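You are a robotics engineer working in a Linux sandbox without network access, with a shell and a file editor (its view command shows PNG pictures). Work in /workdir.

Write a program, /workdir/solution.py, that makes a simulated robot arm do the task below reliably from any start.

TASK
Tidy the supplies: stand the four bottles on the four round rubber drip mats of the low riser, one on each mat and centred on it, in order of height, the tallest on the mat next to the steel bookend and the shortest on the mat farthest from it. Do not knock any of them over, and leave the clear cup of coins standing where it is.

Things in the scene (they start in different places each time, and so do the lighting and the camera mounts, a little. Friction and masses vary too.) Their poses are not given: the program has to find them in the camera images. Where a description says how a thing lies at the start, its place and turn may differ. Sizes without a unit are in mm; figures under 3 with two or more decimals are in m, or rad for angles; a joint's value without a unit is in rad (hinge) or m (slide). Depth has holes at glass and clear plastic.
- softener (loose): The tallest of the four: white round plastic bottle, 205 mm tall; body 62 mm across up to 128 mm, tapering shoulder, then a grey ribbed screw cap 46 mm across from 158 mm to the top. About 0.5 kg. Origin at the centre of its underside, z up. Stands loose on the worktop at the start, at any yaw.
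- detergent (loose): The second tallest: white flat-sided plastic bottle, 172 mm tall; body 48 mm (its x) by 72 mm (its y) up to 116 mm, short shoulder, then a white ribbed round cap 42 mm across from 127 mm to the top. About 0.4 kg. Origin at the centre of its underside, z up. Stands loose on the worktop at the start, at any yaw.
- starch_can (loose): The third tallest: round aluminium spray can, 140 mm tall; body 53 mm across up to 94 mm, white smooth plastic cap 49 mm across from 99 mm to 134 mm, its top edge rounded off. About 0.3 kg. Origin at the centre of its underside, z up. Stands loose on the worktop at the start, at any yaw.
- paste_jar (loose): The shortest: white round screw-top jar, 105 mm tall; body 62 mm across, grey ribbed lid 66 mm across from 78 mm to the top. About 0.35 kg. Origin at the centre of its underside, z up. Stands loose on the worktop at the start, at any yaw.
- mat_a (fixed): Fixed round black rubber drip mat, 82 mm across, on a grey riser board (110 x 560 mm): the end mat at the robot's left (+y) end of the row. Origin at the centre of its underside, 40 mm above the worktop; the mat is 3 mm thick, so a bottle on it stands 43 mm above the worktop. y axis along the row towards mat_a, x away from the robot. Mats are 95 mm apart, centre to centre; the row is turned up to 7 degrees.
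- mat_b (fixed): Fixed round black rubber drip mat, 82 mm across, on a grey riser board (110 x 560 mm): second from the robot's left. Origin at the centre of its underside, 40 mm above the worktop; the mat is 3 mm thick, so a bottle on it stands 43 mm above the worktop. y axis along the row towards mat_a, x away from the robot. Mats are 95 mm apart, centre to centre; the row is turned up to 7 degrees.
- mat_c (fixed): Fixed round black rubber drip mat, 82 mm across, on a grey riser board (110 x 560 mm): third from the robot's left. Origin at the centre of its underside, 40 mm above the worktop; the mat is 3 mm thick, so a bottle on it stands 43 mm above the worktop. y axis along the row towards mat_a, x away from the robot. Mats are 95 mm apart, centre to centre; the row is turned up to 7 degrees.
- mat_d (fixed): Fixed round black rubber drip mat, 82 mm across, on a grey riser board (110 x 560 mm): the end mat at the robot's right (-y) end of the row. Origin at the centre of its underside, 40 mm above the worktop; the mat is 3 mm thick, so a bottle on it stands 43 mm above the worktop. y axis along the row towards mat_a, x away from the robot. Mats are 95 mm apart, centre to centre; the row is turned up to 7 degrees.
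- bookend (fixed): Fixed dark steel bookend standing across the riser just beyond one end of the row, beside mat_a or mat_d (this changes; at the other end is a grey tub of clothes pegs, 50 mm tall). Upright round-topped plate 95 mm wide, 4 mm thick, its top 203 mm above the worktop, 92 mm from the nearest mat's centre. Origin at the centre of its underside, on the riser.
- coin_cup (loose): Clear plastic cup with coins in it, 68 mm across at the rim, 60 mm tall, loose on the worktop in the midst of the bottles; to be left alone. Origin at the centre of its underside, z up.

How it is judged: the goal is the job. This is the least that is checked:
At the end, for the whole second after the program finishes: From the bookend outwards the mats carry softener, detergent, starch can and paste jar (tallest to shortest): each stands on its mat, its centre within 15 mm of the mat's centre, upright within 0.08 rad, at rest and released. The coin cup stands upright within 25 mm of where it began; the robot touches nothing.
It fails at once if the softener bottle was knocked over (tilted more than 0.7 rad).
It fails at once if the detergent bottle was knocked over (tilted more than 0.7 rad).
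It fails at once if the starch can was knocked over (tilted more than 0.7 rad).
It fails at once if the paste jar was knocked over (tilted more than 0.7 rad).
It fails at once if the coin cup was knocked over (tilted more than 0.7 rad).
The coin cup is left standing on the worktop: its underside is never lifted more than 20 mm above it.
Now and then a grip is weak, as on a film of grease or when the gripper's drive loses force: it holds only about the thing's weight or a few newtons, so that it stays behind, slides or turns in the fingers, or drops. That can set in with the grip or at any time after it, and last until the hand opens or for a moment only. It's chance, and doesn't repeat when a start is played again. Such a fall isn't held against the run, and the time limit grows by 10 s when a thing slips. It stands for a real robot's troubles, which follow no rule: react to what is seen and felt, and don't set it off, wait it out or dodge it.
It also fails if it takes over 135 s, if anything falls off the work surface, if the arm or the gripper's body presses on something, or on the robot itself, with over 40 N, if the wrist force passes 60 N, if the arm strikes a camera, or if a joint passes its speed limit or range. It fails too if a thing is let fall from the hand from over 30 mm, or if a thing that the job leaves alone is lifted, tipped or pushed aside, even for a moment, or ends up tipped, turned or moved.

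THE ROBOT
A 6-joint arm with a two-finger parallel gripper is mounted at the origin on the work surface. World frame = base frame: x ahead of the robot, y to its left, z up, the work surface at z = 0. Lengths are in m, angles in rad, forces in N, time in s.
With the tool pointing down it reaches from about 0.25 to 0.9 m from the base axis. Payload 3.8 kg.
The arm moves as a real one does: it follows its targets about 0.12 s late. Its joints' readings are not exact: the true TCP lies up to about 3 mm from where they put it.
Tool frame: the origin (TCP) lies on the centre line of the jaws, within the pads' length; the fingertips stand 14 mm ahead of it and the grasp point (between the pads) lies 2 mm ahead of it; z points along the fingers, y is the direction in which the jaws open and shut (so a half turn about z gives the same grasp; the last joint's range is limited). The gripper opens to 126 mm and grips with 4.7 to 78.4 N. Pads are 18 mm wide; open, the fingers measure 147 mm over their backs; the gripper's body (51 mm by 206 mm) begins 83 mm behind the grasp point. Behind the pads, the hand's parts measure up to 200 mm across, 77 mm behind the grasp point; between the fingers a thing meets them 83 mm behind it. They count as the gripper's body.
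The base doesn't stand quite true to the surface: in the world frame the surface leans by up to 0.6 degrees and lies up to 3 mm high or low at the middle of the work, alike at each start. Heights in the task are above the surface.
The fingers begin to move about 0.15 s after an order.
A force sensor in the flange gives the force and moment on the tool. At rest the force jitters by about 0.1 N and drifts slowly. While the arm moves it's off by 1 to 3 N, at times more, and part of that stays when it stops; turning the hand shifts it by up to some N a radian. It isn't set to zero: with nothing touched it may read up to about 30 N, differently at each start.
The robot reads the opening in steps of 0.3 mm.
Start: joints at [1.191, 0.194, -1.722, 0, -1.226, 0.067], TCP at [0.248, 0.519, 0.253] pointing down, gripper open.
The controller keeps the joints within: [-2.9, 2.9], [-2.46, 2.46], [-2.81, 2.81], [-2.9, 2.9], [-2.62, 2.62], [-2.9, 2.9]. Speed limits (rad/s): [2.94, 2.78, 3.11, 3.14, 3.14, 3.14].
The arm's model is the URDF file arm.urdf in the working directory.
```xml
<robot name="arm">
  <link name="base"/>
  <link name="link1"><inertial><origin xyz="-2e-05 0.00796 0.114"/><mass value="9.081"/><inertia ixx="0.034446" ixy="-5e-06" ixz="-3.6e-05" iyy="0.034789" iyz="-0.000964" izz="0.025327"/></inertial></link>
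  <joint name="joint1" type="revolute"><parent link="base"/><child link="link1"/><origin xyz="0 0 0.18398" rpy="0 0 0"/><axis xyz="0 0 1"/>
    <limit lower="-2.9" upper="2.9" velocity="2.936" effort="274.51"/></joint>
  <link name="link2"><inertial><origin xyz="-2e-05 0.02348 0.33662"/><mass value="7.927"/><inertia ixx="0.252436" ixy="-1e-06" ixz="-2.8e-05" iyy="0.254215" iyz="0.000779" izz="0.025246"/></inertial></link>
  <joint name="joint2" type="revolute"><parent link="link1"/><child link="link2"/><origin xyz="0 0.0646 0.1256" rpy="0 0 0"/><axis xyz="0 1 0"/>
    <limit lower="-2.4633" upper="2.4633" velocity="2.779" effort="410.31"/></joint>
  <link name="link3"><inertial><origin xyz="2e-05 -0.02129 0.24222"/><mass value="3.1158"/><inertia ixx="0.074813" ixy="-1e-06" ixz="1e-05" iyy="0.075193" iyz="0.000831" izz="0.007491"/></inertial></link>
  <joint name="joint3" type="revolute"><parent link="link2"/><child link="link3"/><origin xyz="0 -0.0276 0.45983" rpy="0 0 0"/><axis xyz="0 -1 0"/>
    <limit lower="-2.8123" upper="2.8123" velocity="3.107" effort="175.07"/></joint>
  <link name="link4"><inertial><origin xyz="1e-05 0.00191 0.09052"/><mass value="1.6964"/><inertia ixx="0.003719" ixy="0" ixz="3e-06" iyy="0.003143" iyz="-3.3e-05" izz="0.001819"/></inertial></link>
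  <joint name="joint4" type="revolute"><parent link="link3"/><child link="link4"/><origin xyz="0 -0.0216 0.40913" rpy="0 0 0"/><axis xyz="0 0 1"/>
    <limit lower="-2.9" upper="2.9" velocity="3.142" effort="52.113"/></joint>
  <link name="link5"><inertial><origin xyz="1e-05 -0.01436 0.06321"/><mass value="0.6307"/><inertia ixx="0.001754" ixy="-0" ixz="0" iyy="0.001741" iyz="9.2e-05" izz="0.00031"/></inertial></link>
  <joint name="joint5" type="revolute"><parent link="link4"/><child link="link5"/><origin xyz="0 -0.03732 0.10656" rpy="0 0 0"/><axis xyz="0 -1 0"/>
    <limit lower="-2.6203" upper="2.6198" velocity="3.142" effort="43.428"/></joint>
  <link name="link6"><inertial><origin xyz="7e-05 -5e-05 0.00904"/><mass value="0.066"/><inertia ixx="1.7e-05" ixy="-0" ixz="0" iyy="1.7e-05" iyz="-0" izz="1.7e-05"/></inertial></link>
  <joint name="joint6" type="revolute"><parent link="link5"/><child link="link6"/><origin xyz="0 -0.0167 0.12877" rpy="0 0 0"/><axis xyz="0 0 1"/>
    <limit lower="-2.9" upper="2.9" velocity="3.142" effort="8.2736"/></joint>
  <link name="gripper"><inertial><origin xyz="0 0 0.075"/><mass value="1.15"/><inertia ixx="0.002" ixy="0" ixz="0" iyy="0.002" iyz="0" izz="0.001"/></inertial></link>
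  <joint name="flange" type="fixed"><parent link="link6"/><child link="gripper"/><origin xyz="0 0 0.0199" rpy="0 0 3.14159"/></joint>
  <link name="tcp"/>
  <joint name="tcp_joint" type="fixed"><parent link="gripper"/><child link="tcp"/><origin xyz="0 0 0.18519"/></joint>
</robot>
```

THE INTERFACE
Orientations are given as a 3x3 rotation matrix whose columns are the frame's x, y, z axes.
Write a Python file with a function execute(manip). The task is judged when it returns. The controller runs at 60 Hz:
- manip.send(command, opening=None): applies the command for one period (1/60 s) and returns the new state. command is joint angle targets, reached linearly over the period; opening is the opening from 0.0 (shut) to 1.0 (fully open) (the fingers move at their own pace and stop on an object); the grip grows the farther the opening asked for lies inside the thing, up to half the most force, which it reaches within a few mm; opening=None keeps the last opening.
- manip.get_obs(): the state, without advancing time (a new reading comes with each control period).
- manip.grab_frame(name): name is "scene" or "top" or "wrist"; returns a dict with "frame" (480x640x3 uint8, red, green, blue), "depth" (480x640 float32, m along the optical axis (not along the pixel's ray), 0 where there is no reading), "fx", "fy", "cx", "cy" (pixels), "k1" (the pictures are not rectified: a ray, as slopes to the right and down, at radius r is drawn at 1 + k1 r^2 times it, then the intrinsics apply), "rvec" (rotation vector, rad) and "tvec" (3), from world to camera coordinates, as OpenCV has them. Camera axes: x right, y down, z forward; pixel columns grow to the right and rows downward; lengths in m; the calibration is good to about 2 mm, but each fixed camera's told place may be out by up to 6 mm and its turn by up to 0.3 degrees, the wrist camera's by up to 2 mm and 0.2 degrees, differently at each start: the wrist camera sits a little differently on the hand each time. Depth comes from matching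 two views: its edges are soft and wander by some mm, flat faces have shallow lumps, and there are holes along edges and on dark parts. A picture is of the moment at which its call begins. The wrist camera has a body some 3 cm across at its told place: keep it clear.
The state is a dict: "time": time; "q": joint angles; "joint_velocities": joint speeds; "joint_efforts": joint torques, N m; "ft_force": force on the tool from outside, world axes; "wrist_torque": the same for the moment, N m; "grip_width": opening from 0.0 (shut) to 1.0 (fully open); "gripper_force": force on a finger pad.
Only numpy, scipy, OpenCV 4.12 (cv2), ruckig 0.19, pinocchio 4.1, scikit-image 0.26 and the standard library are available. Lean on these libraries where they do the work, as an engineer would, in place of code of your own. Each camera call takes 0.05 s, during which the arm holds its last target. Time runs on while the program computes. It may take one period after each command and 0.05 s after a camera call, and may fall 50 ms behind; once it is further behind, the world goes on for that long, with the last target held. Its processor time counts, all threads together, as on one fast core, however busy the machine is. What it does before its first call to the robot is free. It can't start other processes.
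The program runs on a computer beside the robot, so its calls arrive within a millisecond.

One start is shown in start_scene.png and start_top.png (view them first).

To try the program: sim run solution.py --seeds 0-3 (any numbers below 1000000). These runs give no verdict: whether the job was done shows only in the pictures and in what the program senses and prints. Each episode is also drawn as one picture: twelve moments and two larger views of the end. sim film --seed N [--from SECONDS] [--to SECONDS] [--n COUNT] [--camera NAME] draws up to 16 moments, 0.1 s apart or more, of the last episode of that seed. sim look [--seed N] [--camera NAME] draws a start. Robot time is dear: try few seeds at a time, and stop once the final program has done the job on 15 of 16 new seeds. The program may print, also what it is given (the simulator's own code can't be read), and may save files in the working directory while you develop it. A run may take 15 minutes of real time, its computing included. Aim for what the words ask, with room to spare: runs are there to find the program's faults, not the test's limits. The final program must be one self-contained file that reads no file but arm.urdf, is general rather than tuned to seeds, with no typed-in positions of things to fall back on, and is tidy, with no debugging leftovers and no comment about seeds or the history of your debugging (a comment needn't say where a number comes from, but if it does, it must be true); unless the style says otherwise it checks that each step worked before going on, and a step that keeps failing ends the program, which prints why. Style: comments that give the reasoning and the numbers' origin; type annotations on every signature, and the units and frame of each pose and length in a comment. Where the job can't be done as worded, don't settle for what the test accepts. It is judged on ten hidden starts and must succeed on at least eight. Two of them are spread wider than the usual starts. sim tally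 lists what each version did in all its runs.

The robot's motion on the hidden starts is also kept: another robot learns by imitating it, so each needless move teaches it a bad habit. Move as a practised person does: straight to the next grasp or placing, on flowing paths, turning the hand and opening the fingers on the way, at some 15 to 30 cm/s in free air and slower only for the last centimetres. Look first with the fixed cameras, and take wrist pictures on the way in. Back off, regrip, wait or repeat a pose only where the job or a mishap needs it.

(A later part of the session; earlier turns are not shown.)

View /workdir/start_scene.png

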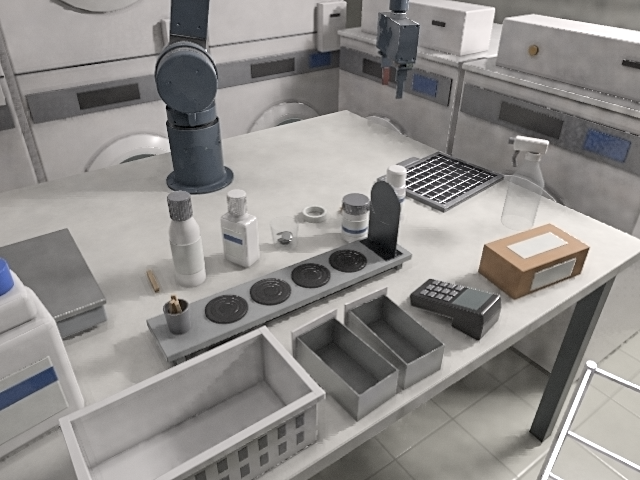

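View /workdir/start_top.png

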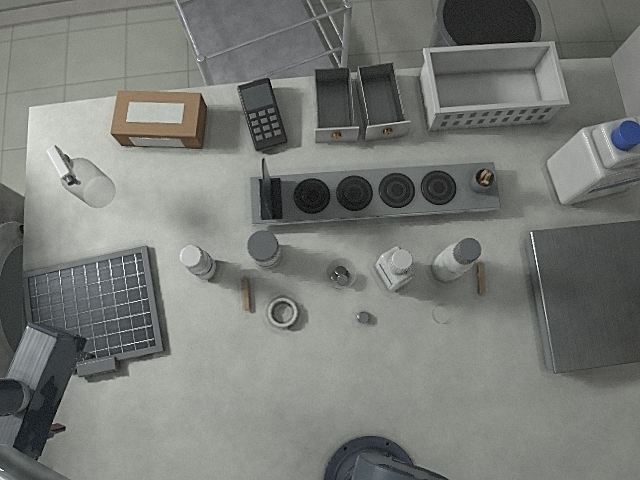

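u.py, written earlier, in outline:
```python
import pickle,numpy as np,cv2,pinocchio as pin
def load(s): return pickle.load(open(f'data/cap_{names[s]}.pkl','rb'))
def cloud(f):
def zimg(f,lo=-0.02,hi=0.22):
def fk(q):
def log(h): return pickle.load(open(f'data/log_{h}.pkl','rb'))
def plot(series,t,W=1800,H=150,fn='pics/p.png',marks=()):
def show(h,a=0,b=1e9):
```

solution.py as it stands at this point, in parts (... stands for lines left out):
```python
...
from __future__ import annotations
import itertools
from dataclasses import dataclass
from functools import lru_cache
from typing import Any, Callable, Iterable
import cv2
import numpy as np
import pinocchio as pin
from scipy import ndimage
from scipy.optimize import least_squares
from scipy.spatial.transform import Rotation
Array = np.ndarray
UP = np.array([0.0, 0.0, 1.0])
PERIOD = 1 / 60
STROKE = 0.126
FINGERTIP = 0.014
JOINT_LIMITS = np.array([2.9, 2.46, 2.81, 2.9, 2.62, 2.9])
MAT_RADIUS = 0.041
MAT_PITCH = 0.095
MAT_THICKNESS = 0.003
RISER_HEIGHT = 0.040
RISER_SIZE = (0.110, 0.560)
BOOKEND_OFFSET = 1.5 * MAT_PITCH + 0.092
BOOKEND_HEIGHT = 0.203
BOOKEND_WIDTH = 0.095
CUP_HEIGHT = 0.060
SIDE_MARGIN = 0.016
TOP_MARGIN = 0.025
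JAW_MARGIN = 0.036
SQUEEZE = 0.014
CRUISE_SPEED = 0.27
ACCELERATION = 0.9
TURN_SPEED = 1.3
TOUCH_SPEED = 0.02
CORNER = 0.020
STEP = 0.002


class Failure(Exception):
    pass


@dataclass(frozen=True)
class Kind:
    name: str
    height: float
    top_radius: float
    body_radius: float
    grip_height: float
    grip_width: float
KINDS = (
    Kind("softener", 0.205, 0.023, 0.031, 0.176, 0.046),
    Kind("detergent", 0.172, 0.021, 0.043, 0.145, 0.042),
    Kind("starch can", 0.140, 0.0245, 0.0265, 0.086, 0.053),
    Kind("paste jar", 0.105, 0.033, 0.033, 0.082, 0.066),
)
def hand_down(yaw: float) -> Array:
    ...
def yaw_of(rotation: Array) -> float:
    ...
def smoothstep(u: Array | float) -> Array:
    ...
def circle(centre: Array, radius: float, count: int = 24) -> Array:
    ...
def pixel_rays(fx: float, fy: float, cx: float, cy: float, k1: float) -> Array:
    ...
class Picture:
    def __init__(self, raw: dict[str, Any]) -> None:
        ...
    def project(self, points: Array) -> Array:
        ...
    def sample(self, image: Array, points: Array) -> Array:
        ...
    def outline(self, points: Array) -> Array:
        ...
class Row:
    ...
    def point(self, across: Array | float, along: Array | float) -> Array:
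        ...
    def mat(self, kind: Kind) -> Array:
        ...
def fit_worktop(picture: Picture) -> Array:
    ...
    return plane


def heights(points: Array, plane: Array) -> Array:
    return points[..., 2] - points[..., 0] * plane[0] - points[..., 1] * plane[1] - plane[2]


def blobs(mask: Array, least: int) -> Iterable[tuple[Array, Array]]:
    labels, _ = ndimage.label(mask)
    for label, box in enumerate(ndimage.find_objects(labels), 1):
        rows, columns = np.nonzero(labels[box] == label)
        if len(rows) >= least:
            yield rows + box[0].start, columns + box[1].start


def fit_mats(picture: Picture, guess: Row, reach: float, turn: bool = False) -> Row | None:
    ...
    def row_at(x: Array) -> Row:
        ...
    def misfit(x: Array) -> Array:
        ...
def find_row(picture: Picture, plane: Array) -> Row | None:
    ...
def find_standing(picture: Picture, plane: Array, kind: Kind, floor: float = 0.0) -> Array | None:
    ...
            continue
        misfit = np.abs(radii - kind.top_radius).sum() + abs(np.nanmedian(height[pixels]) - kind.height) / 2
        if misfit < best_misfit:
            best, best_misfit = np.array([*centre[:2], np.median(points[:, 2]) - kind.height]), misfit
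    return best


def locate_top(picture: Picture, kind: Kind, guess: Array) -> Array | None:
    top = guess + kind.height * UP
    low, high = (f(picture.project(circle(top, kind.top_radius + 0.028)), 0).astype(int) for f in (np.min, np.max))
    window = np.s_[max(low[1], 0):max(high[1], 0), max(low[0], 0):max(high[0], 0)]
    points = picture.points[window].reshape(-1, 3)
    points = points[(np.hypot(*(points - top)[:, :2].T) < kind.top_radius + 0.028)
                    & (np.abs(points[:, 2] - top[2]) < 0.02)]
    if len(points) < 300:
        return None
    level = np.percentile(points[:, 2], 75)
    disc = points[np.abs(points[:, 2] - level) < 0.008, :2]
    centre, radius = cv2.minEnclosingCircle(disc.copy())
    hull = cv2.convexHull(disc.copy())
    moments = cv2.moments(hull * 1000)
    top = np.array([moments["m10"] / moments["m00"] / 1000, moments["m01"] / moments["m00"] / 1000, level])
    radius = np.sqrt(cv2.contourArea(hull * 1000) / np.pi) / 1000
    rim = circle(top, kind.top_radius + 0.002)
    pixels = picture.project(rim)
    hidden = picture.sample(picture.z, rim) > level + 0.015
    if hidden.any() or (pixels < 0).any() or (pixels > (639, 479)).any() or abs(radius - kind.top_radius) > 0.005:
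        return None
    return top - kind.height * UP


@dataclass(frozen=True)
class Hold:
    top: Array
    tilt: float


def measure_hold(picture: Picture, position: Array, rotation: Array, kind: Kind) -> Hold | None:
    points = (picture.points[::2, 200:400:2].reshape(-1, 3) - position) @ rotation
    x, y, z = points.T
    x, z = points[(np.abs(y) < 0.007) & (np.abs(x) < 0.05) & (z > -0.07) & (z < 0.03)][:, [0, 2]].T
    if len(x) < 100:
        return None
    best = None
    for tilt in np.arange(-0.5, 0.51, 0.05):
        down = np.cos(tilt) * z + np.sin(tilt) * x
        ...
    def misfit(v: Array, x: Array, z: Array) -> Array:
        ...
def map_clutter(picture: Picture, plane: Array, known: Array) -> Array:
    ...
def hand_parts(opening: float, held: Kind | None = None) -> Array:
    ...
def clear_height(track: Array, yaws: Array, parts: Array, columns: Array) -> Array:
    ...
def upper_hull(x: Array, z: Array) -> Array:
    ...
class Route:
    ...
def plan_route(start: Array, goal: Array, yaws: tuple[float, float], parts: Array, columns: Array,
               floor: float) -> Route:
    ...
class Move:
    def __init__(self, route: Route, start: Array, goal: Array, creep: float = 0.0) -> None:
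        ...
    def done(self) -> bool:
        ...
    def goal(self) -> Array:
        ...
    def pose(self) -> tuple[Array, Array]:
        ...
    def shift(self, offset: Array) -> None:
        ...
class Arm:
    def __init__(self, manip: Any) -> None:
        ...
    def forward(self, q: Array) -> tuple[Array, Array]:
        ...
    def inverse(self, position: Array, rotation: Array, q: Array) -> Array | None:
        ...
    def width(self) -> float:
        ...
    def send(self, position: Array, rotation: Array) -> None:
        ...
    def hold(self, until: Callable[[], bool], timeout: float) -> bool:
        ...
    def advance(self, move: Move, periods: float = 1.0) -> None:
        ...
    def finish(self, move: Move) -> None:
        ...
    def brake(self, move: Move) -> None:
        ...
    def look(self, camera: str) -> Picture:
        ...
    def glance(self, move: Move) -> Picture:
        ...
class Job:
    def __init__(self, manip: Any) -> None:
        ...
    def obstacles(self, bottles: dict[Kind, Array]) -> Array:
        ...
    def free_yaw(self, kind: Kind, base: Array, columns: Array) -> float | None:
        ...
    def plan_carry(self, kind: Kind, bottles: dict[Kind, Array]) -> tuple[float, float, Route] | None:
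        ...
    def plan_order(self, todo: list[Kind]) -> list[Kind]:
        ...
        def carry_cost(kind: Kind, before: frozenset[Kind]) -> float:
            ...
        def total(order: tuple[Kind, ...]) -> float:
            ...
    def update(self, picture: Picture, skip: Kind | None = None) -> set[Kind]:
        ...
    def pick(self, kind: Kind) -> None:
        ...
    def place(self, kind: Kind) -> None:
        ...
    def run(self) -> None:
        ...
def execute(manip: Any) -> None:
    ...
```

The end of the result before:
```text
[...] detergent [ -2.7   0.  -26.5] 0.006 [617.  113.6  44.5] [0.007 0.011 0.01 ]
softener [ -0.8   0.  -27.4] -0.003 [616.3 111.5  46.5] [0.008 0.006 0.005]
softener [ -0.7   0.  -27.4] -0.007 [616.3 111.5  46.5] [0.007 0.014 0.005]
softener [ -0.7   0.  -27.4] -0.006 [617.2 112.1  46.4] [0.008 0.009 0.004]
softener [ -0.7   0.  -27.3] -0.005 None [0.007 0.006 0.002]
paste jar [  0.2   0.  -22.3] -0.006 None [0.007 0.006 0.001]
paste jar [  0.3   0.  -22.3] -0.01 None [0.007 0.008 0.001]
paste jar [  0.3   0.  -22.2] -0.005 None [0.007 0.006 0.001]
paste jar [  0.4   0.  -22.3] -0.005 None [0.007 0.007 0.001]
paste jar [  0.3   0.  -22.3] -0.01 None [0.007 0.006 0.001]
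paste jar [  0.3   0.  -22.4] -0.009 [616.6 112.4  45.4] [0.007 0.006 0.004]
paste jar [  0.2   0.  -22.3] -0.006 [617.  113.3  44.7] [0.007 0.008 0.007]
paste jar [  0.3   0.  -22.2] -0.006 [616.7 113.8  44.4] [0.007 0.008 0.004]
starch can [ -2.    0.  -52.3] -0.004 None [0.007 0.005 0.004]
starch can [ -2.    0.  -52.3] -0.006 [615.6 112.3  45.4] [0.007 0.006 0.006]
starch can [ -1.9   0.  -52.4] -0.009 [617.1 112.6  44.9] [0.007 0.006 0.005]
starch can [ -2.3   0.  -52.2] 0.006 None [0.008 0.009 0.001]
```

```bash
cd /workdir; cat solution.py wrap.txt > dev.py; time sim run dev.py --seeds 3-8
```

```text
seed 3: stopped at 22.06 s: the program stopped with an error, or used up its computing time (22.06 s, 1.04 s of it while the program computed)
  peaks (forces smoothed over 0.04 s; joint_speed as a share of its limit): {'wrist_N': 23.63, 'joint_speed': 0.34}
  printed:
    Traceback (most recent call last):
      File "/workdir/dev.py", line 682, in execute
        print('log',h); pickle.dump((l.rows,l.pics),open(f'data/log_{h}.pkl','wb'))
                        ~~~~~~~~~~~^^^^^^^^^^^^^^^^^^^^^^^^^^^^^^^^^^^^^^^^^^^^^^^^
    OSError: [Errno 27] File too large
    softener 0.0
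     seen []
     grip 0.04356867469879518 36.18959812447429
         (3.49, [3.2, -29.5], -0.001, 39, None)
         (5.66, [3.3, -29.3], -0.003, 39, None)
        rows [[0.3, 6.5, -1.9], [0.1, 0.0, 0.4]]
     contact [ 0.0003  0.0002 -0.0008]
    starch can 6.4083
       starch can moved by [ 3.3  2.5 -0.2]
       paste jar moved by [0.7 3.4 1.3]
     seen ['paste jar', 'starch can']
     grip 0.052413443246670896 39.30315069774224
         (8.91, [-0.7, -51.8], 0.001, 39, [-2.9, -3.9, 1.1])
         (9.99, [-0.6, -51.9], 0.001, 39, [-0.3, 0.4, -0.0])
        rows [[-2.9, -3.9, 1.1], [-0.7, -0.5, -0.2], [0.6, 0.4, -0.0], [0.5, -0.2, 0.3], [0.2, 0.2, -0.2], [-0.3, 0.4, -0.0]]
     contact [0.0007 0.0002 0.0019]
    detergent 10.7917
       detergent moved by [-9.2 -4.6 -0.3]
     seen ['detergent']
     grip 0.039637666455294866 40.20689914614195
         (13.39, [1.9, -26.5], -0.018, 39, [-1.3, -2.3, 1.5])
         (15.12, [2.0, -26.4], -0.024, 39, None)
        rows [[-1.3, -2.3, 1.5], [0.4, -0.2, -0.1], [0.6, 0.5, 0.2], [0.1, 0.4, -0.3], [-0.1, 0.3, 0.0], [0.3, 1.0, -0.6], [0.3, 0.3, -0.5]]
     contact [ 0.0001 -0.0001  0.0006]
    paste jar 15.975
       paste jar moved by [-0.4 -0.8  0. ]
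     seen ['paste jar']
     grip 0.06355129993658845 31.479029059410095
         (18.43, [-2.4, -21.1], -0.003, 39, None)
         (20.38, [-2.4, -20.9], 0.002, 39, None)
        rows [[-0.5, -0.4, 0.7]]
     contact [0.0007 0.     0.0019]
       paste jar moved by [ 0.3 -1.2  0.4]
       starch can moved by [0.9 0.2 0.5]
    softener [ 2.8  4.2 -1.8]
    detergent [ 0.5  0.4 -0.7]
    starch can [ 1.1  0.8 -0.4]
    paste jar [ 0.3 -1.2  0.4]
    log d85bc3
seed 4: stopped at 21.18 s: the program stopped with an error, or used up its computing time (21.18 s, 1.13 s of it while the program computed)
  peaks (forces smoothed over 0.04 s; joint_speed as a share of its limit): {'wrist_N': 32.66, 'joint_speed': 0.27}
  printed:
    Traceback (most recent call last):
      File "/workdir/dev.py", line 682, in execute
        print('log',h); pickle.dump((l.rows,l.pics),open(f'data/log_{h}.pkl','wb'))
                        ~~~~~~~~~~~^^^^^^^^^^^^^^^^^^^^^^^^^^^^^^^^^^^^^^^^^^^^^^^^
    OSError: [Errno 27] File too large
    paste jar 0.0
       paste jar moved by [ 5.7 -0.9  2.3]
     seen ['paste jar']
     grip 0.06322371591629677 30.421309769153595
         (3.72, [4.9, -21.7], -0.003, 39, None)
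         (5.45, [4.8, -21.7], -0.005, 39, None)
        rows []
     contact [ 0.0003  0.0005 -0.0009]
    starch can 6.35
       starch can moved by [-6.1 -2.5  0.6]
     seen ['starch can']
     grip 0.052085859226379205 39.26415371708572
         (8.72, [2.8, -52.0], -0.0, 39, None)
         (10.23, [3.0, -52.0], -0.004, 39, None)
        rows []
     contact [0.0003 0.0001 0.0004]
    detergent 10.95
       detergent moved by [-5.  -0.6  0.7]
     seen ['detergent']
     grip 0.039310082435003176 34.4864022731781
         (13.48, [-1.5, -26.0], -0.009, 39, [1.8, 1.7, -0.2])
         (14.78, [-1.3, -25.8], -0.005, 39, None)
        rows [[1.8, 1.7, -0.2], [0.2, 0.1, 0.1], [0.2, 0.2, -0.1], [0.1, 0.3, -0.0], [0.1, 0.4, -0.3]]
     contact [ 0.0001 -0.0003  0.0007]
    softener 15.4667
     seen []
     grip 0.04356867469879518 38.84361505508423
         (18.08, [-4.0, -29.0], -0.0, 39, [-0.3, -1.5, 0.9])
         (19.38, [-3.9, -28.9], -0.009, 39, None)
        rows [[-0.3, -1.5, 0.9], [-0.1, -0.0, 0.1], [0.7, 0.3, 0.0], [0.2, 0.0, -0.2], [0.1, 0.5, -0.3], [-0.1, 0.6, -0.2]]
     contact [ 0.0001 -0.0003 -0.    ]
       softener moved by [ 1.1 -3.   0.1]
       detergent moved by [-0.  -0.3 -0.1]
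    softener [ 1.1 -3.   0.1]
    detergent [-0.5 -0.1 -0.4]
    starch can [-2.9 -2.7  0.1]
    paste jar [-2.9 -2.7  0.1]
    log 27e137
seed 5: stopped at 25.10 s: the program stopped with an error, or used up its computing time (25.1 s, 0.87 s of it while the program computed)
  peaks (forces smoothed over 0.04 s; joint_speed as a share of its limit): {'wrist_N': 28.76, 'joint_speed': 0.28}
  printed:
    Traceback (most recent call last):
      File "/workdir/dev.py", line 682, in execute
        print('log',h); pickle.dump((l.rows,l.pics),open(f'data/log_{h}.pkl','wb'))
                        ~~~~~~~~~~~^^^^^^^^^^^^^^^^^^^^^^^^^^^^^^^^^^^^^^^^^^^^^^^^
    OSError: [Errno 27] File too large
    starch can 0.0
     seen []
     grip 0.052085859226379205 39.19319308712147
         (3.65, [5.2, -52.9], 0.001, 39, None)
         (5.82, [5.3, -52.8], 0.003, 39, [0.1, 0.6, 0.1])
        rows [[3.9, 3.9, -1.2], [0.2, -0.1, 0.3], [0.2, -0.1, -0.0], [0.3, -0.6, 0.2], [-0.1, -0.7, 0.1], [0.1, 0.6, 0.1]]
     contact [0.0005 0.0006 0.0012]
    detergent 6.4667
     seen []
     grip 0.039310082435003176 33.817893862724304
         (9.15, [-1.6, -25.8], -0.009, 39, [-0.4, -2.6, 1.8])
         (11.1, [-1.7, -25.7], -0.005, 39, [-0.2, -0.1, -0.3])
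        rows [[-0.4, -2.6, 1.8], [-0.1, -0.0, 0.2], [1.2, 0.6, 0.0], [0.2, 0.5, -0.1], [-0.4, 0.2, -0.4], [-0.1, 1.0, -0.5], [-0.4, -0.2, -0.6], [0.3, 1.2, -0.5], [-0.5, 0.3, -0.3], [-0.2, -0.1, -0.3]]
     contact [ 0.0001 -0.0001  0.0015]
    paste jar 11.7333
       paste jar moved by [5.5 1.5 1.8]
     seen ['paste jar']
     grip 0.06355129993658845 31.24755710363388
         (14.17, [-1.5, -21.1], -0.006, 39, None)
         (16.18, [-1.6, -20.9], -0.004, 39, None)
        rows [[-5.4, -2.2, -1.4], [-1.1, -0.1, 0.2], [0.6, -0.1, 0.6]]
     contact [0.0007 0.     0.0024]
    softener 16.8333
     seen []
     grip 0.04324109067850349 33.48653031351842
         (20.1, [-7.8, -26.6], -0.012, 39, None)
         (20.32, [-51.5, 17.8], -0.127, 0, None)
         (20.53, None, None, 0, None)
         (20.75, None, None, 0, None)
         (20.97, None, None, 0, None)
         (21.18, None, None, 0, None)
         (21.4, None, None, 0, None)
         (21.62, None, None, 0, None)
         (21.83, None, None, 0, None)
         (22.05, None, None, 0, [0.6, 0.3, -0.0])
         (22.27, None, None, 0, [-0.2, 0.4, -0.5])
         (22.48, None, None, 0, [-0.2, 0.3, -0.5])
         (22.7, None, None, 0, [-0.4, 0.2, -0.2])
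         (22.92, None, None, 0, [-0.1, 0.2, -0.1])
        rows [[0.6, 0.3, -0.0], [-0.2, 0.4, -0.5], [-0.2, 0.3, -0.5], [-0.4, 0.2, -0.2], [-0.1, 0.2, -0.1]]
    softener [0. 0. 0.]
    detergent [6.2 1.  1.9]
    starch can [6.5 0.1 2.5]
    paste jar [ 0.2 -1.4  1.3]
    log 357b30
seed 6: stopped at 22.76 s: the program stopped with an error, or used up its computing time (22.76 s, 0.99 s of it while the program computed)
  peaks (forces smoothed over 0.04 s; joint_speed as a share of its limit): {'wrist_N': 28.79, 'joint_speed': 0.28}
  printed:
    Traceback (most recent call last):
      File "/workdir/dev.py", line 682, in execute
        print('log',h); pickle.dump((l.rows,l.pics),open(f'data/log_{h}.pkl','wb'))
                        ~~~~~~~~~~~^^^^^^^^^^^^^^^^^^^^^^^^^^^^^^^^^^^^^^^^^^^^^^^^
    OSError: [Errno 27] File too large
    detergent 0.0
       detergent moved by [15.   2.5  4.1]
     seen ['detergent']
     grip 0.039637666455294866 40.29107850976288
         (3.77, [4.0, -28.4], -0.017, 39, None)
         (5.51, [4.2, -28.3], -0.021, 39, [0.3, -0.3, 0.0])
        rows [[-10.6, 1.3, -4.6], [-0.0, 0.1, 0.6], [0.4, -0.4, 0.1], [0.4, -0.4, 0.1], [0.3, -0.3, 0.0]]
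     contact [ 0.0001  0.0005 -0.0017]
    paste jar 6.425
     seen []
     grip 0.06355129993658845 34.30556237697601
         (9.46, [-2.6, -17.6], -0.002, 39, None)
         (10.97, [-2.7, -17.6], -0.006, 39, [0.0, 0.4, -0.1])
        rows [[-3.2, -2.6, 1.9], [1.7, 0.3, -0.1], [0.4, 0.5, -0.3], [0.3, 0.8, -0.4], [0.0, 0.4, -0.1]]
     contact [ 0.0009 -0.0006  0.0046]
    starch can 11.7083
       starch can moved by [-9.1 -5.  -3.8]
     seen ['starch can']
     grip 0.052085859226379205 39.299305619425695
         (14.24, [-1.6, -52.8], -0.003, 39, None)
         (16.19, [-1.6, -52.7], 0.001, 39, None)
        rows [[-0.2, -1.9, 0.5], [-0.1, 1.5, -0.0], [0.2, 0.5, -0.3]]
     contact [ 0.0006 -0.0003 -0.0006]
    softener 16.9917
       softener moved by [-7.9  0.5 -2.2]
       detergent moved by [-3.7  4.   0. ]
     seen ['softener', 'detergent']
     grip 0.04356867469879518 34.64538931846619
         (19.61, [-2.5, -27.0], 0.0, 39, [-0.1, -0.1, -1.1])
         (20.91, [-2.6, -26.9], 0.001, 39, None)
        rows [[-0.1, -0.1, -1.1], [-0.3, 0.1, 0.1], [0.1, 0.2, 0.3], [0.2, 0.3, -0.0], [0.4, 0.1, -0.4], [-0.1, 0.2, -0.0]]
     contact [0.     0.0002 0.0005]
       softener moved by [-1.1 -0.6 -0.9]
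    softener [-1.1 -0.6 -0.9]
    detergent [-3.   3.5 -0.1]
    starch can [-0.2 -0.9  1.1]
    paste jar [-0.1 -1.   0.9]
    log 94a5c0
seed 7: stopped at 21.99 s: the program stopped with an error, or used up its computing time (21.99 s, 0.44 s of it while the program computed)
  peaks (forces smoothed over 0.04 s; joint_speed as a share of its limit): {'wrist_N': 33.31, 'joint_speed': 0.49}
  printed:
    Traceback (most recent call last):
      File "/workdir/dev.py", line 682, in execute
        print('log',h); pickle.dump((l.rows,l.pics),open(f'data/log_{h}.pkl','wb'))
                        ~~~~~~~~~~~^^^^^^^^^^^^^^^^^^^^^^^^^^^^^^^^^^^^^^^^^^^^^^^^
    OSError: [Errno 27] File too large
    softener 0.0
       softener moved by [10.2  2.4  2.4]
     seen ['softener']
     grip 0.04356867469879518 39.76950369066344
         (3.24, [1.3, -29.2], -0.002, 39, None)
         (3.46, [1.3, -29.2], -0.005, 39, None)
         (3.67, [1.3, -29.2], 0.0, 39, None)
         (3.89, [0.8, -21.2], 0.021, 39, None)
         (4.11, [1.1, -21.2], 0.008, 39, None)
         (4.33, [1.1, -21.1], 0.009, 39, [-7.4, 0.6, -4.1])
         (4.54, [1.0, -21.2], 0.009, 39, None)
         (4.76, [1.0, -21.1], 0.013, 39, None)
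         (4.97, [0.9, -21.1], 0.009, 39, None)
        rows [[-7.4, 0.6, -4.1]]
     contact [-0.0001  0.0003  0.0089]
    starch can 5.5583
       starch can moved by [-4.9  4.8 -0.9]
       softener moved by [-1.1  6.3  1.3]
     seen ['starch can', 'softener']
     grip 0.052085859226379205 39.30539645175486
         (8.38, [-2.1, -52.5], -0.002, 39, None)
         (10.32, [-1.9, -52.4], -0.01, 39, [-0.0, 0.5, 0.1])
        rows [[-2.1, 0.7, 1.6], [1.0, -0.9, -0.0], [0.4, 0.3, -0.0], [0.5, -0.4, -0.1], [0.1, -0.7, -0.1], [-0.0, 0.5, 0.1]]
     contact [0.0006 0.0007 0.0023]
    paste jar 10.9917
       paste jar moved by [ -5.2 -15.   -1. ]
     seen ['paste jar']
     grip 0.062240963855421695 39.025579274239135
         (13.96, [10.0, -21.3], -0.006, 39, None)
         (15.69, [9.8, -21.3], -0.007, 39, None)
        rows [[-0.1, -2.7, 1.8], [-0.3, 0.4, -0.3], [0.1, 0.6, -0.2]]
     contact [ 0.0002 -0.0005  0.0016]
    detergent 16.4583
       detergent moved by [-5.2 -3.1 -0.4]
       starch can moved by [-0.4 -0.4  1.4]
     seen ['starch can', 'detergent']
     grip 0.039310082435003176 35.29726266860962
         (18.81, [-1.4, -25.6], -0.001, 39, None)
         (20.32, [-1.5, -25.5], -0.005, 39, None)
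        rows [[0.1, 0.1, -0.4], [0.1, 0.6, -0.3], [0.4, 0.6, -0.6], [0.0, 0.3, 0.1]]
     contact [ 0.     -0.0002  0.0014]
       detergent moved by [-0.7 -0.4 -0.1]
       softener moved by [ 0.6 -0.4 -0.2]
    softener [-0.8  6.5 -0.5]
    detergent [-0.7 -0.4 -0.1]
    starch can [-0.7 -0.3  1.2]
    paste jar [-0.7 -1.5  1.2]
    log 09a3b7
seed 8: stopped at 23.96 s: the program stopped with an error, or used up its computing time (23.96 s, 1.81 s of it while the program computed)
  peaks (forces smoothed over 0.04 s; joint_speed as a share of its limit): {'wrist_N': 26.05, 'joint_speed': 0.33}
  printed:
    Traceback (most recent call last):
      File "/workdir/dev.py", line 682, in execute
        print('log',h); pickle.dump((l.rows,l.pics),open(f'data/log_{h}.pkl','wb'))
                        ~~~~~~~~~~~^^^^^^^^^^^^^^^^^^^^^^^^^^^^^^^^^^^^^^^^^^^^^^^^
    OSError: [Errno 27] File too large
    starch can 0.0
     seen []
     grip 0.052413443246670896 39.2938537972077
         (4.51, [4.1, -54.7], 0.005, 39, None)
         (4.72, [4.5, -52.6], 0.007, 39, None)
         (4.94, [4.5, -52.6], 0.006, 39, None)
         (5.16, [4.5, -52.6], 0.008, 39, [-0.8, 3.9, 2.0])
         (5.38, [4.5, -52.5], 0.01, 39, [0.3, 0.1, 0.1])
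         (5.59, [4.4, -52.6], 0.005, 39, [0.4, 0.2, -0.1])
         (5.81, [4.4, -52.6], 0.006, 39, [0.4, 0.1, -0.3])
         (6.03, [4.6, -52.5], 0.009, 39, [-0.5, 0.4, -0.2])
         (6.24, [4.4, -52.5], 0.009, 39, [-0.1, 0.3, 0.2])
        rows [[-0.8, 3.9, 2.0], [0.3, 0.1, 0.1], [0.4, 0.2, -0.1], [0.4, 0.1, -0.3], [-0.5, 0.4, -0.2], [-0.1, 0.3, 0.2]]
     contact [ 0.0004 -0.0002  0.0011]
    softener 6.875
       softener moved by [-6.9 -0.9  2.5]
       starch can moved by [ 7.5  6.3 -1.6]
     seen ['starch can', 'softener']
     grip 0.04422384273937857 38.828135511721484
         (9.31, [1.2, -28.1], -0.004, 39, [6.6, -0.6, -1.2])
         (10.61, [1.2, -28.0], -0.001, 39, [-0.4, 0.2, -0.1])
        rows [[6.6, -0.6, -1.2], [0.6, -0.3, -0.1], [0.2, 0.7, 0.3], [0.7, -0.1, -0.0], [0.4, 0.1, 0.1], [0.1, 0.2, -0.3], [-0.4, 0.2, -0.1]]
     contact [0.     0.0004 0.0017]
    detergent 11.3417
     seen []
     grip 0.039310082435003176 33.81118297576904
         (13.74, [1.1, -25.8], -0.0, 39, None)
         (15.69, [0.9, -25.7], -0.003, 39, None)
        rows [[0.0, -0.3, 1.0], [-0.4, 0.6, -0.2], [0.2, 0.6, -0.3], [0.3, -0.2, -0.4]]
     contact [0.0003 0.0002 0.0004]
    paste jar 16.3917
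       paste jar moved by [14.6 -0.9 -0.1]
     seen ['paste jar']
     grip 0.06355129993658845 32.664713859558105
         (19.61, [1.0, -20.2], -0.003, 39, None)
         (19.82, [0.9, -20.1], -0.001, 39, None)
         (20.04, [0.7, -16.6], 0.005, 39, None)
         (20.26, [0.6, -16.6], 0.006, 39, None)
         (20.48, [0.6, -16.6], 0.009, 39, None)
         (20.69, [0.5, -16.6], 0.012, 39, None)
         (20.91, [0.7, -16.5], 0.01, 39, None)
         (21.12, [0.7, -16.5], 0.006, 39, None)
         (21.34, [0.5, -16.5], 0.009, 39, None)
         (21.56, [0.6, -16.5], 0.007, 39, [-1.4, -0.1, -0.4])
         (21.77, [0.7, -16.5], 0.009, 39, [-0.1, 0.5, -0.3])
         (21.99, [0.5, -16.6], 0.009, 39, [0.3, -0.0, -0.6])
         (22.21, [0.5, -16.5], 0.011, 39, None)
         (22.43, [0.5, -16.5], 0.008, 39, None)
        rows [[-1.4, -0.1, -0.4], [-0.1, 0.5, -0.3], [0.3, -0.0, -0.6]]
     contact [0.001  0.0013 0.0056]
       paste jar moved by [ 0.2  4.8 -0.5]
    softener [ 1.  -1.1  1.2]
    detergent [ 1.2 -0.4  1.3]
    starch can [0.3 4.9 1. ]
    paste jar [ 0.2  4.8 -0.5]
    log e3a5ec
seed 3 drawn, picture: /workdir/pics/film_14_3.png
seed 4 drawn, picture: /workdir/pics/film_14_4.png
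seed 5 drawn, picture: /workdir/pics/film_14_5.png
seed 6 drawn, picture: /workdir/pics/film_14_6.png
seed 7 drawn, picture: /workdir/pics/film_14_7.png
seed 8 drawn, picture: /workdir/pics/film_14_8.png
6 run

real	2m48.826s
user	0m0.023s
sys	0m0.019s
```

```bash
cd /workdir; sim film --seed 5 --from 19.2 --to 21.2 --n 12 --camera scene; ls -la data; ls pics
```

View /workdir/pics/film_14_5.png

```text
picture: /workdir/pics/part_0_5.png
total 558212
drwxr-xr-x 2 agent agent     4096 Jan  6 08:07 .
drwxr-xr-x 4 agent agent     4096 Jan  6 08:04 ..
-rw-r--r-- 1 agent agent  8603414 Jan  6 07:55 cap_27e137.pkl
-rw-r--r-- 1 agent agent  8603414 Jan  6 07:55 cap_357b30.pkl
-rw-r--r-- 1 agent agent  8603414 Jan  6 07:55 cap_94a5c0.pkl
-rw-r--r-- 1 agent agent  8603414 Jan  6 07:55 cap_bb2113.pkl
-rw-r--r-- 1 agent agent  8603414 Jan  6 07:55 cap_d85bc3.pkl
-rw-r--r-- 1 agent agent  8603414 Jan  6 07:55 cap_f0d246.pkl
-rw-r--r-- 1 agent agent 67108864 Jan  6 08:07 log_09a3b7.pkl
-rw-r--r-- 1 agent agent 67108864 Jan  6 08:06 log_27e137.pkl
-rw-r--r-- 1 agent agent 67108864 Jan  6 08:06 log_357b30.pkl
-rw-r--r-- 1 agent agent 67108864 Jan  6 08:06 log_94a5c0.pkl
-rw-r--r-- 1 agent agent 56508727 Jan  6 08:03 log_bb2113.pkl
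-rw-r--r-- 1 agent agent 67108864 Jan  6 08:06 log_d85bc3.pkl
-rw-r--r-- 1 agent agent 67108864 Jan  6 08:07 log_e3a5ec.pkl
-rw-r--r-- 1 agent agent 60800885 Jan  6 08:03 log_f0d246.pkl
film_14_3.png
film_14_4.png
film_14_5.png
film_14_6.png
film_14_7.png
film_14_8.png
film_8_1.png
film_8_2.png
look_1.png
look_2.png
look_3.png
look_4.png
look_5.png
look_6.png
m.png
m2.png
p.png
part_0_5.png
```

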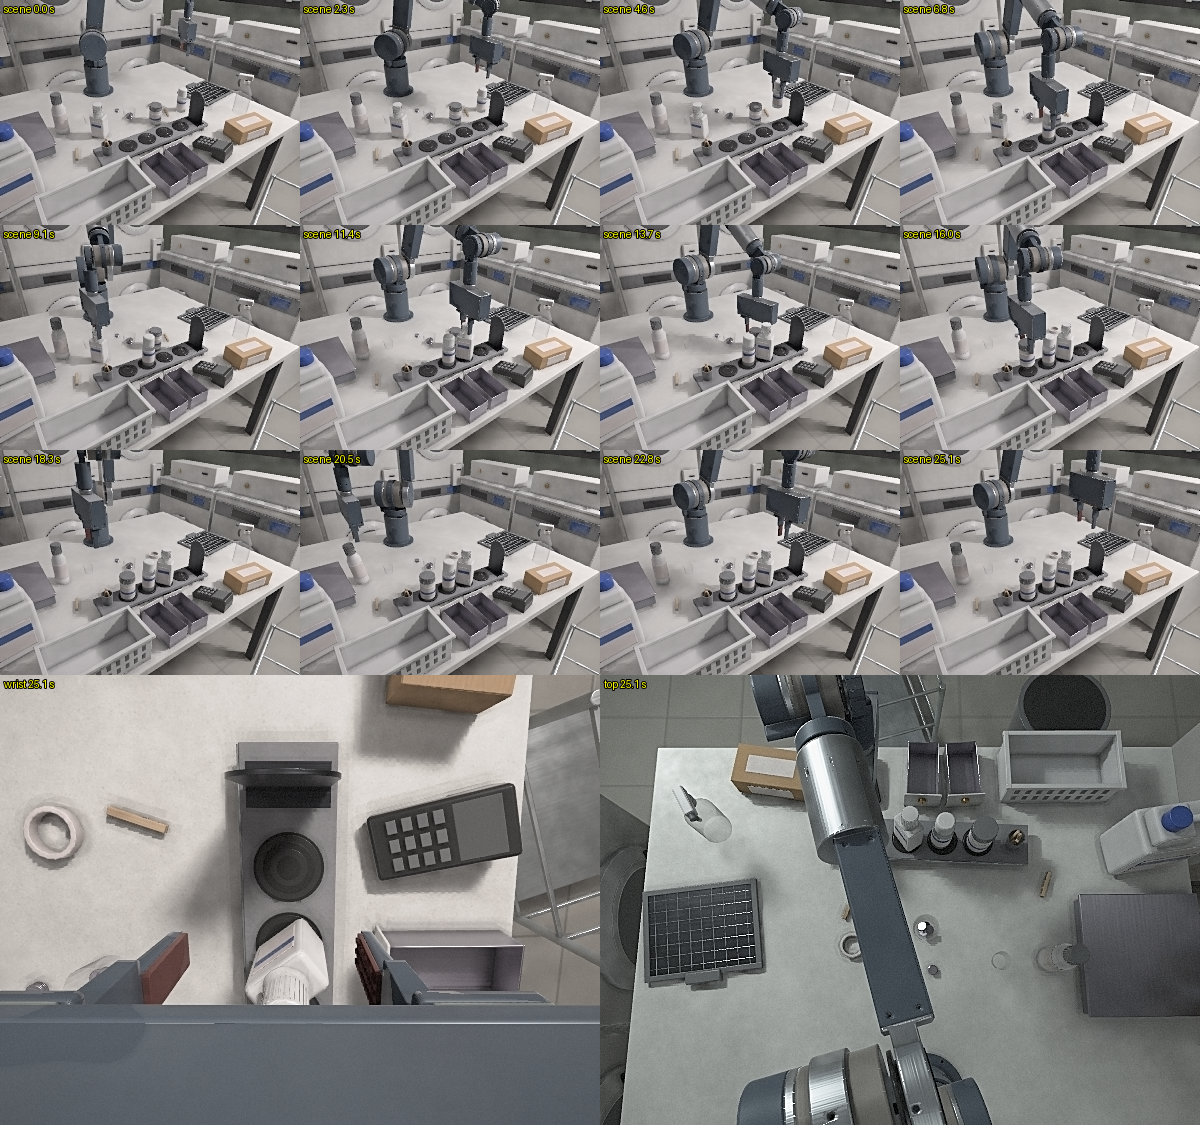

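```bash
cd /workdir; rm data/log_{09a3b7,27e137,357b30,94a5c0,d85bc3,e3a5ec}.pkl; cat > ed2.py <<'E'
s=open('solution.py').read()
a=s.index('def locate_top');b=s.index('@dataclass(frozen=True)\nclass Hold')
s=s[:a]+'''def locate_top(picture: Picture, kind: Kind, guess: Array) -> Array | None:
    top = guess + kind.height * UP
    reach = kind.top_radius + 0.03
    around = picture.project(circle(top, reach)).astype(int).clip(0)
    window = np.s_[around[:, 1].min():around[:, 1].max(), around[:, 0].min():around[:, 0].max()]
    points = picture.points[window]
    near = np.hypot(points[..., 0] - top[0], points[..., 1] - top[1]) < reach
    z = points[..., 2]
    levels = z[near & (np.abs(z - top[2]) < 0.02)]
    if len(levels) < 400:
        return None
    counts, bins = np.histogram(levels, 20)
    level = np.median(levels[np.abs(levels - bins[counts.argmax()]) < 0.003])
    disc = tidy(near & (np.abs(z - level) < 0.007), 7)
    contours, _ = cv2.findContours(disc.astype(np.uint8), cv2.RETR_EXTERNAL, cv2.CHAIN_APPROX_NONE)
    if not contours:
        return None
    columns, rows = max(contours, key=cv2.contourArea)[:, 0].T
    hidden = cv2.dilate((z > level + 0.012).astype(np.uint8), np.ones((15, 15)), borderValue=1)
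    rim = points[rows, columns, :2][hidden[rows, columns] == 0].astype(float)
    rim = rim[np.isfinite(rim[:, 0])]
    if len(rim) < 40:
        return None
    inside = np.nanmean(points[rows, columns, :2], 0).astype(float)
    fit = least_squares(lambda c: np.hypot(*(rim - c).T) - kind.top_radius + RIM_LOSS, inside,
                        loss="cauchy", f_scale=0.001, max_nfev=20)
    agree = np.abs(fit.fun) < 0.002
    sectors = np.unique(np.arctan2(*(rim[agree] - fit.x).T) // np.radians(20))
    if agree.mean() < 0.75 or len(sectors) < 8:
        return None
    return np.array([*fit.x, level - kind.height])


'''+s[b:]
s=s.replace('def blobs(','''def tidy(mask: Array, size: int) -> Array:
    filled = cv2.morphologyEx(mask.astype(np.uint8), cv2.MORPH_CLOSE, np.ones((3, 3)))
    return cv2.morphologyEx(filled, cv2.MORPH_OPEN, np.ones((size, size))) > 0


def blobs(''')
s=s.replace('STEP = 0.002','STEP = 0.002\nRIM_LOSS = 0.001')
open('solution.py','w').write(s)
E
python3 ed2.py; cat > a5.py <<'E'
from u import *
import solution as S,time
from scipy.optimize import least_squares as L
def ls(f,x,**k):
    r=L(f,x,**k); ls.r=r; return r
S.least_squares=ls
for h,sd in(('f0d246',1),('bb2113',2)):
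  pics=log(h)[1];top=S.Picture(pics[0][2]);pl=S.fit_worktop(top);row=S.find_row(top,pl)
  for k in S.KINDS:
    for nm,b in(('start',S.find_standing(top,pl,k)),('mat',row.mat(k))):
      for n,o,f in pics[1:]:
        t=time.time();r=S.locate_top(S.Picture(f),k,b)
        if r is not None: print(sd,k.name,nm,o['time'],((r-b)*1000).round(1),'res',np.round(np.percentile(ls.r.fun,[10,50,90])*1000,1),len(ls.r.fun),round(time.time()-t,3))
E
OMP_NUM_THREADS=1 python3 a5.py
```

```text
1 softener start 6.7417 [ 7.6 -9.9  2.3] res [-1.4 -0.5  0.4] 233 0.01
1 softener start 7.5917 [  6.5 -10.4   2.5] res [-0.6  0.   1.5] 260 0.012
1 softener start 8.0083 [  0.1 -10.4  11.5] res [-0.6  0.1  2. ] 259 0.011
1 detergent start 1.9083 [ 4.7 -5.   0.1] res [-1.4 -0.5  0.3] 205 0.009
1 detergent start 2.7583 [ 8.9 -5.4  0.8] res [-0.5  0.1  2.1] 233 0.011
1 detergent start 3.175 [ 3.9 -9.6 11.5] res [-0.6  0.1  1.8] 240 0.01
1 detergent mat 6.7417 [-3.4 -0.2  1. ] res [-1.1 -0.3  0.7] 264 0.009
1 detergent mat 8.425 [-3.3 -0.1  0.9] res [-1.  -0.3  0.5] 261 0.008
1 detergent mat 8.8417 [-2.9  0.1  0.6] res [-1.1 -0.5  0.2] 274 0.009
1 detergent mat 14.3083 [-3.5 -0.2  1. ] res [-1.  -0.1  0.9] 258 0.009
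1 starch can start 4.425 [ 8.7 -7.7  1.4] res [-1.2 -0.4  0.3] 226 0.009
1 starch can start 6.7417 [ 9.1 -9.   1.8] res [-0.4  0.   0.4] 88 0.009
1 starch can start 14.3083 [ 8.6 -8.9  2. ] res [-1.3 -0.7 -0.1] 227 0.009
1 starch can start 17.575 [ 7.7 -7.7  1.7] res [-1.4 -0.5  0.1] 240 0.009
1 starch can start 18.4917 [ 6.7 -8.2  1.5] res [-0.3  0.   0.3] 213 0.011
1 starch can start 18.9083 [  0.5 -10.7  12. ] res [-0.3  0.   0.3] 218 0.011
1 starch can mat 19.7417 [-8.5  2.  -7.4] res [-0.4  0.2  6.9] 159 0.011
1 starch can mat 21.575 [ 4.2 -9.1 -0.3] res [-1.6 -0.6  0.1] 237 0.009
1 paste jar start 11.3917 [  8.  -13.    2.9] res [-1.5 -0.6  0.3] 311 0.01
1 paste jar start 12.225 [  5.6 -13.5   2.9] res [-0.5  0.1  3.6] 322 0.013
1 paste jar start 12.6417 [  3.6 -12.5  16.9] res [-0.5  0.1  3.3] 311 0.011
1 paste jar mat 17.575 [ 4.8 -7.9 -0.5] res [-1.3 -0.3  0.8] 412 0.01
1 paste jar mat 19.325 [ 4.7 -8.  -0.5] res [-1.1 -0.3  0.6] 455 0.01
1 paste jar mat 19.7417 [ 4.9 -7.6 -0.7] res [-1.3 -0.7  0.2] 461 0.01
1 paste jar mat 21.575 [ 4.7 -7.3 -0.9] res [-1.5 -0.9 -0.2] 329 0.01
2 softener start 2.0667 [-2.8  3.5 -2.7] res [-1.8 -0.7  0. ] 225 0.01
2 softener start 2.9 [ 2.8  2.2 -1.9] res [-0.5  0.2  2.1] 235 0.011
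2 softener start 3.3167 [-2.2 -1.5  8. ] res [-0.5  0.1  1.8] 254 0.01
2 softener mat 9.5667 [ 2.5 -0.3 -4.6] res [-0.6  0.   0.6] 190 0.011
2 softener mat 19.7333 [ 1.6  0.1 -4.3] res [-0.7 -0.1  0.5] 232 0.009
2 softener mat 21.7667 [ 1.9  0.5 -4.7] res [-1.2 -0.7 -0. ] 274 0.009
2 detergent start 12.8833 [ 0.3 -3.3 -0.9] res [-0.7 -0.1  0.5] 240 0.01
2 detergent start 14.5333 [ 0.5 -3.3 -0.9] res [-0.6 -0.   0.5] 190 0.011
2 detergent start 14.95 [ 0.9 -2.7 -1.7] res [-0.9 -0.3  0.5] 345 0.01
2 detergent start 17.65 [ 0.3 -2.1 -1.6] res [-1.5 -0.6  0.2] 213 0.01
2 detergent start 18.4833 [ 0.9 -2.8 -1.4] res [-0.6  0.1  1.7] 227 0.011
2 detergent start 18.9 [-5.8 -1.7  8.3] res [-0.6  0.1  1.4] 237 0.011
2 detergent start 19.3167 [16.9 26.8 17.8] res [-0.7  0.4  6.6] 117 0.01
2 detergent mat 21.7667 [-4.1 -1.7 -4.4] res [-1.3 -0.5 -0. ] 188 0.009
2 starch can start 4.5667 [ 1.2 -2.7 -3.3] res [-0.9 -0.1  0.7] 75 0.01
2 starch can start 7.35 [ 0.6 -2.  -2.7] res [-1.8 -0.7 -0.1] 214 0.009
2 starch can start 8.3167 [ 1.2 -1.4 -2.9] res [-0.4 -0.   0.3] 226 0.012
2 starch can start 8.7333 [-5.7 -2.5  7.5] res [-0.3  0.   0.4] 223 0.011
2 starch can mat 14.95 [-0.3 -0.5 -3.1] res [-0.9 -0.   0.4] 230 0.012
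2 starch can mat 15.3667 [ 0.5 -0.1 -3.6] res [-0.8 -0.3  0.3] 307 0.012
2 starch can mat 17.65 [-0.7  0.3 -3. ] res [-2.1 -0.4  0.3] 273 0.01
2 starch can mat 19.3167 [-0.8  0.5 -3.1] res [-2.  -0.5  0.3] 258 0.01
2 starch can mat 21.7667 [-0.1  1.7 -4.5] res [-1.  -0.2  0.5] 91 0.01
2 paste jar start 12.8833 [-2.9 -5.1 -2. ] res [-1.6 -0.6  0.5] 321 0.009
2 paste jar start 13.7 [-2.5 -5.8 -1.9] res [-0.5  0.   3.7] 318 0.011
2 paste jar start 14.1167 [-9.4 -2.1  8.8] res [-0.5  0.1  3.6] 313 0.012
2 paste jar mat 15.3667 [-6.6 -0.5 17.9] res [-0.5  0.2  5.4] 288 0.011
```

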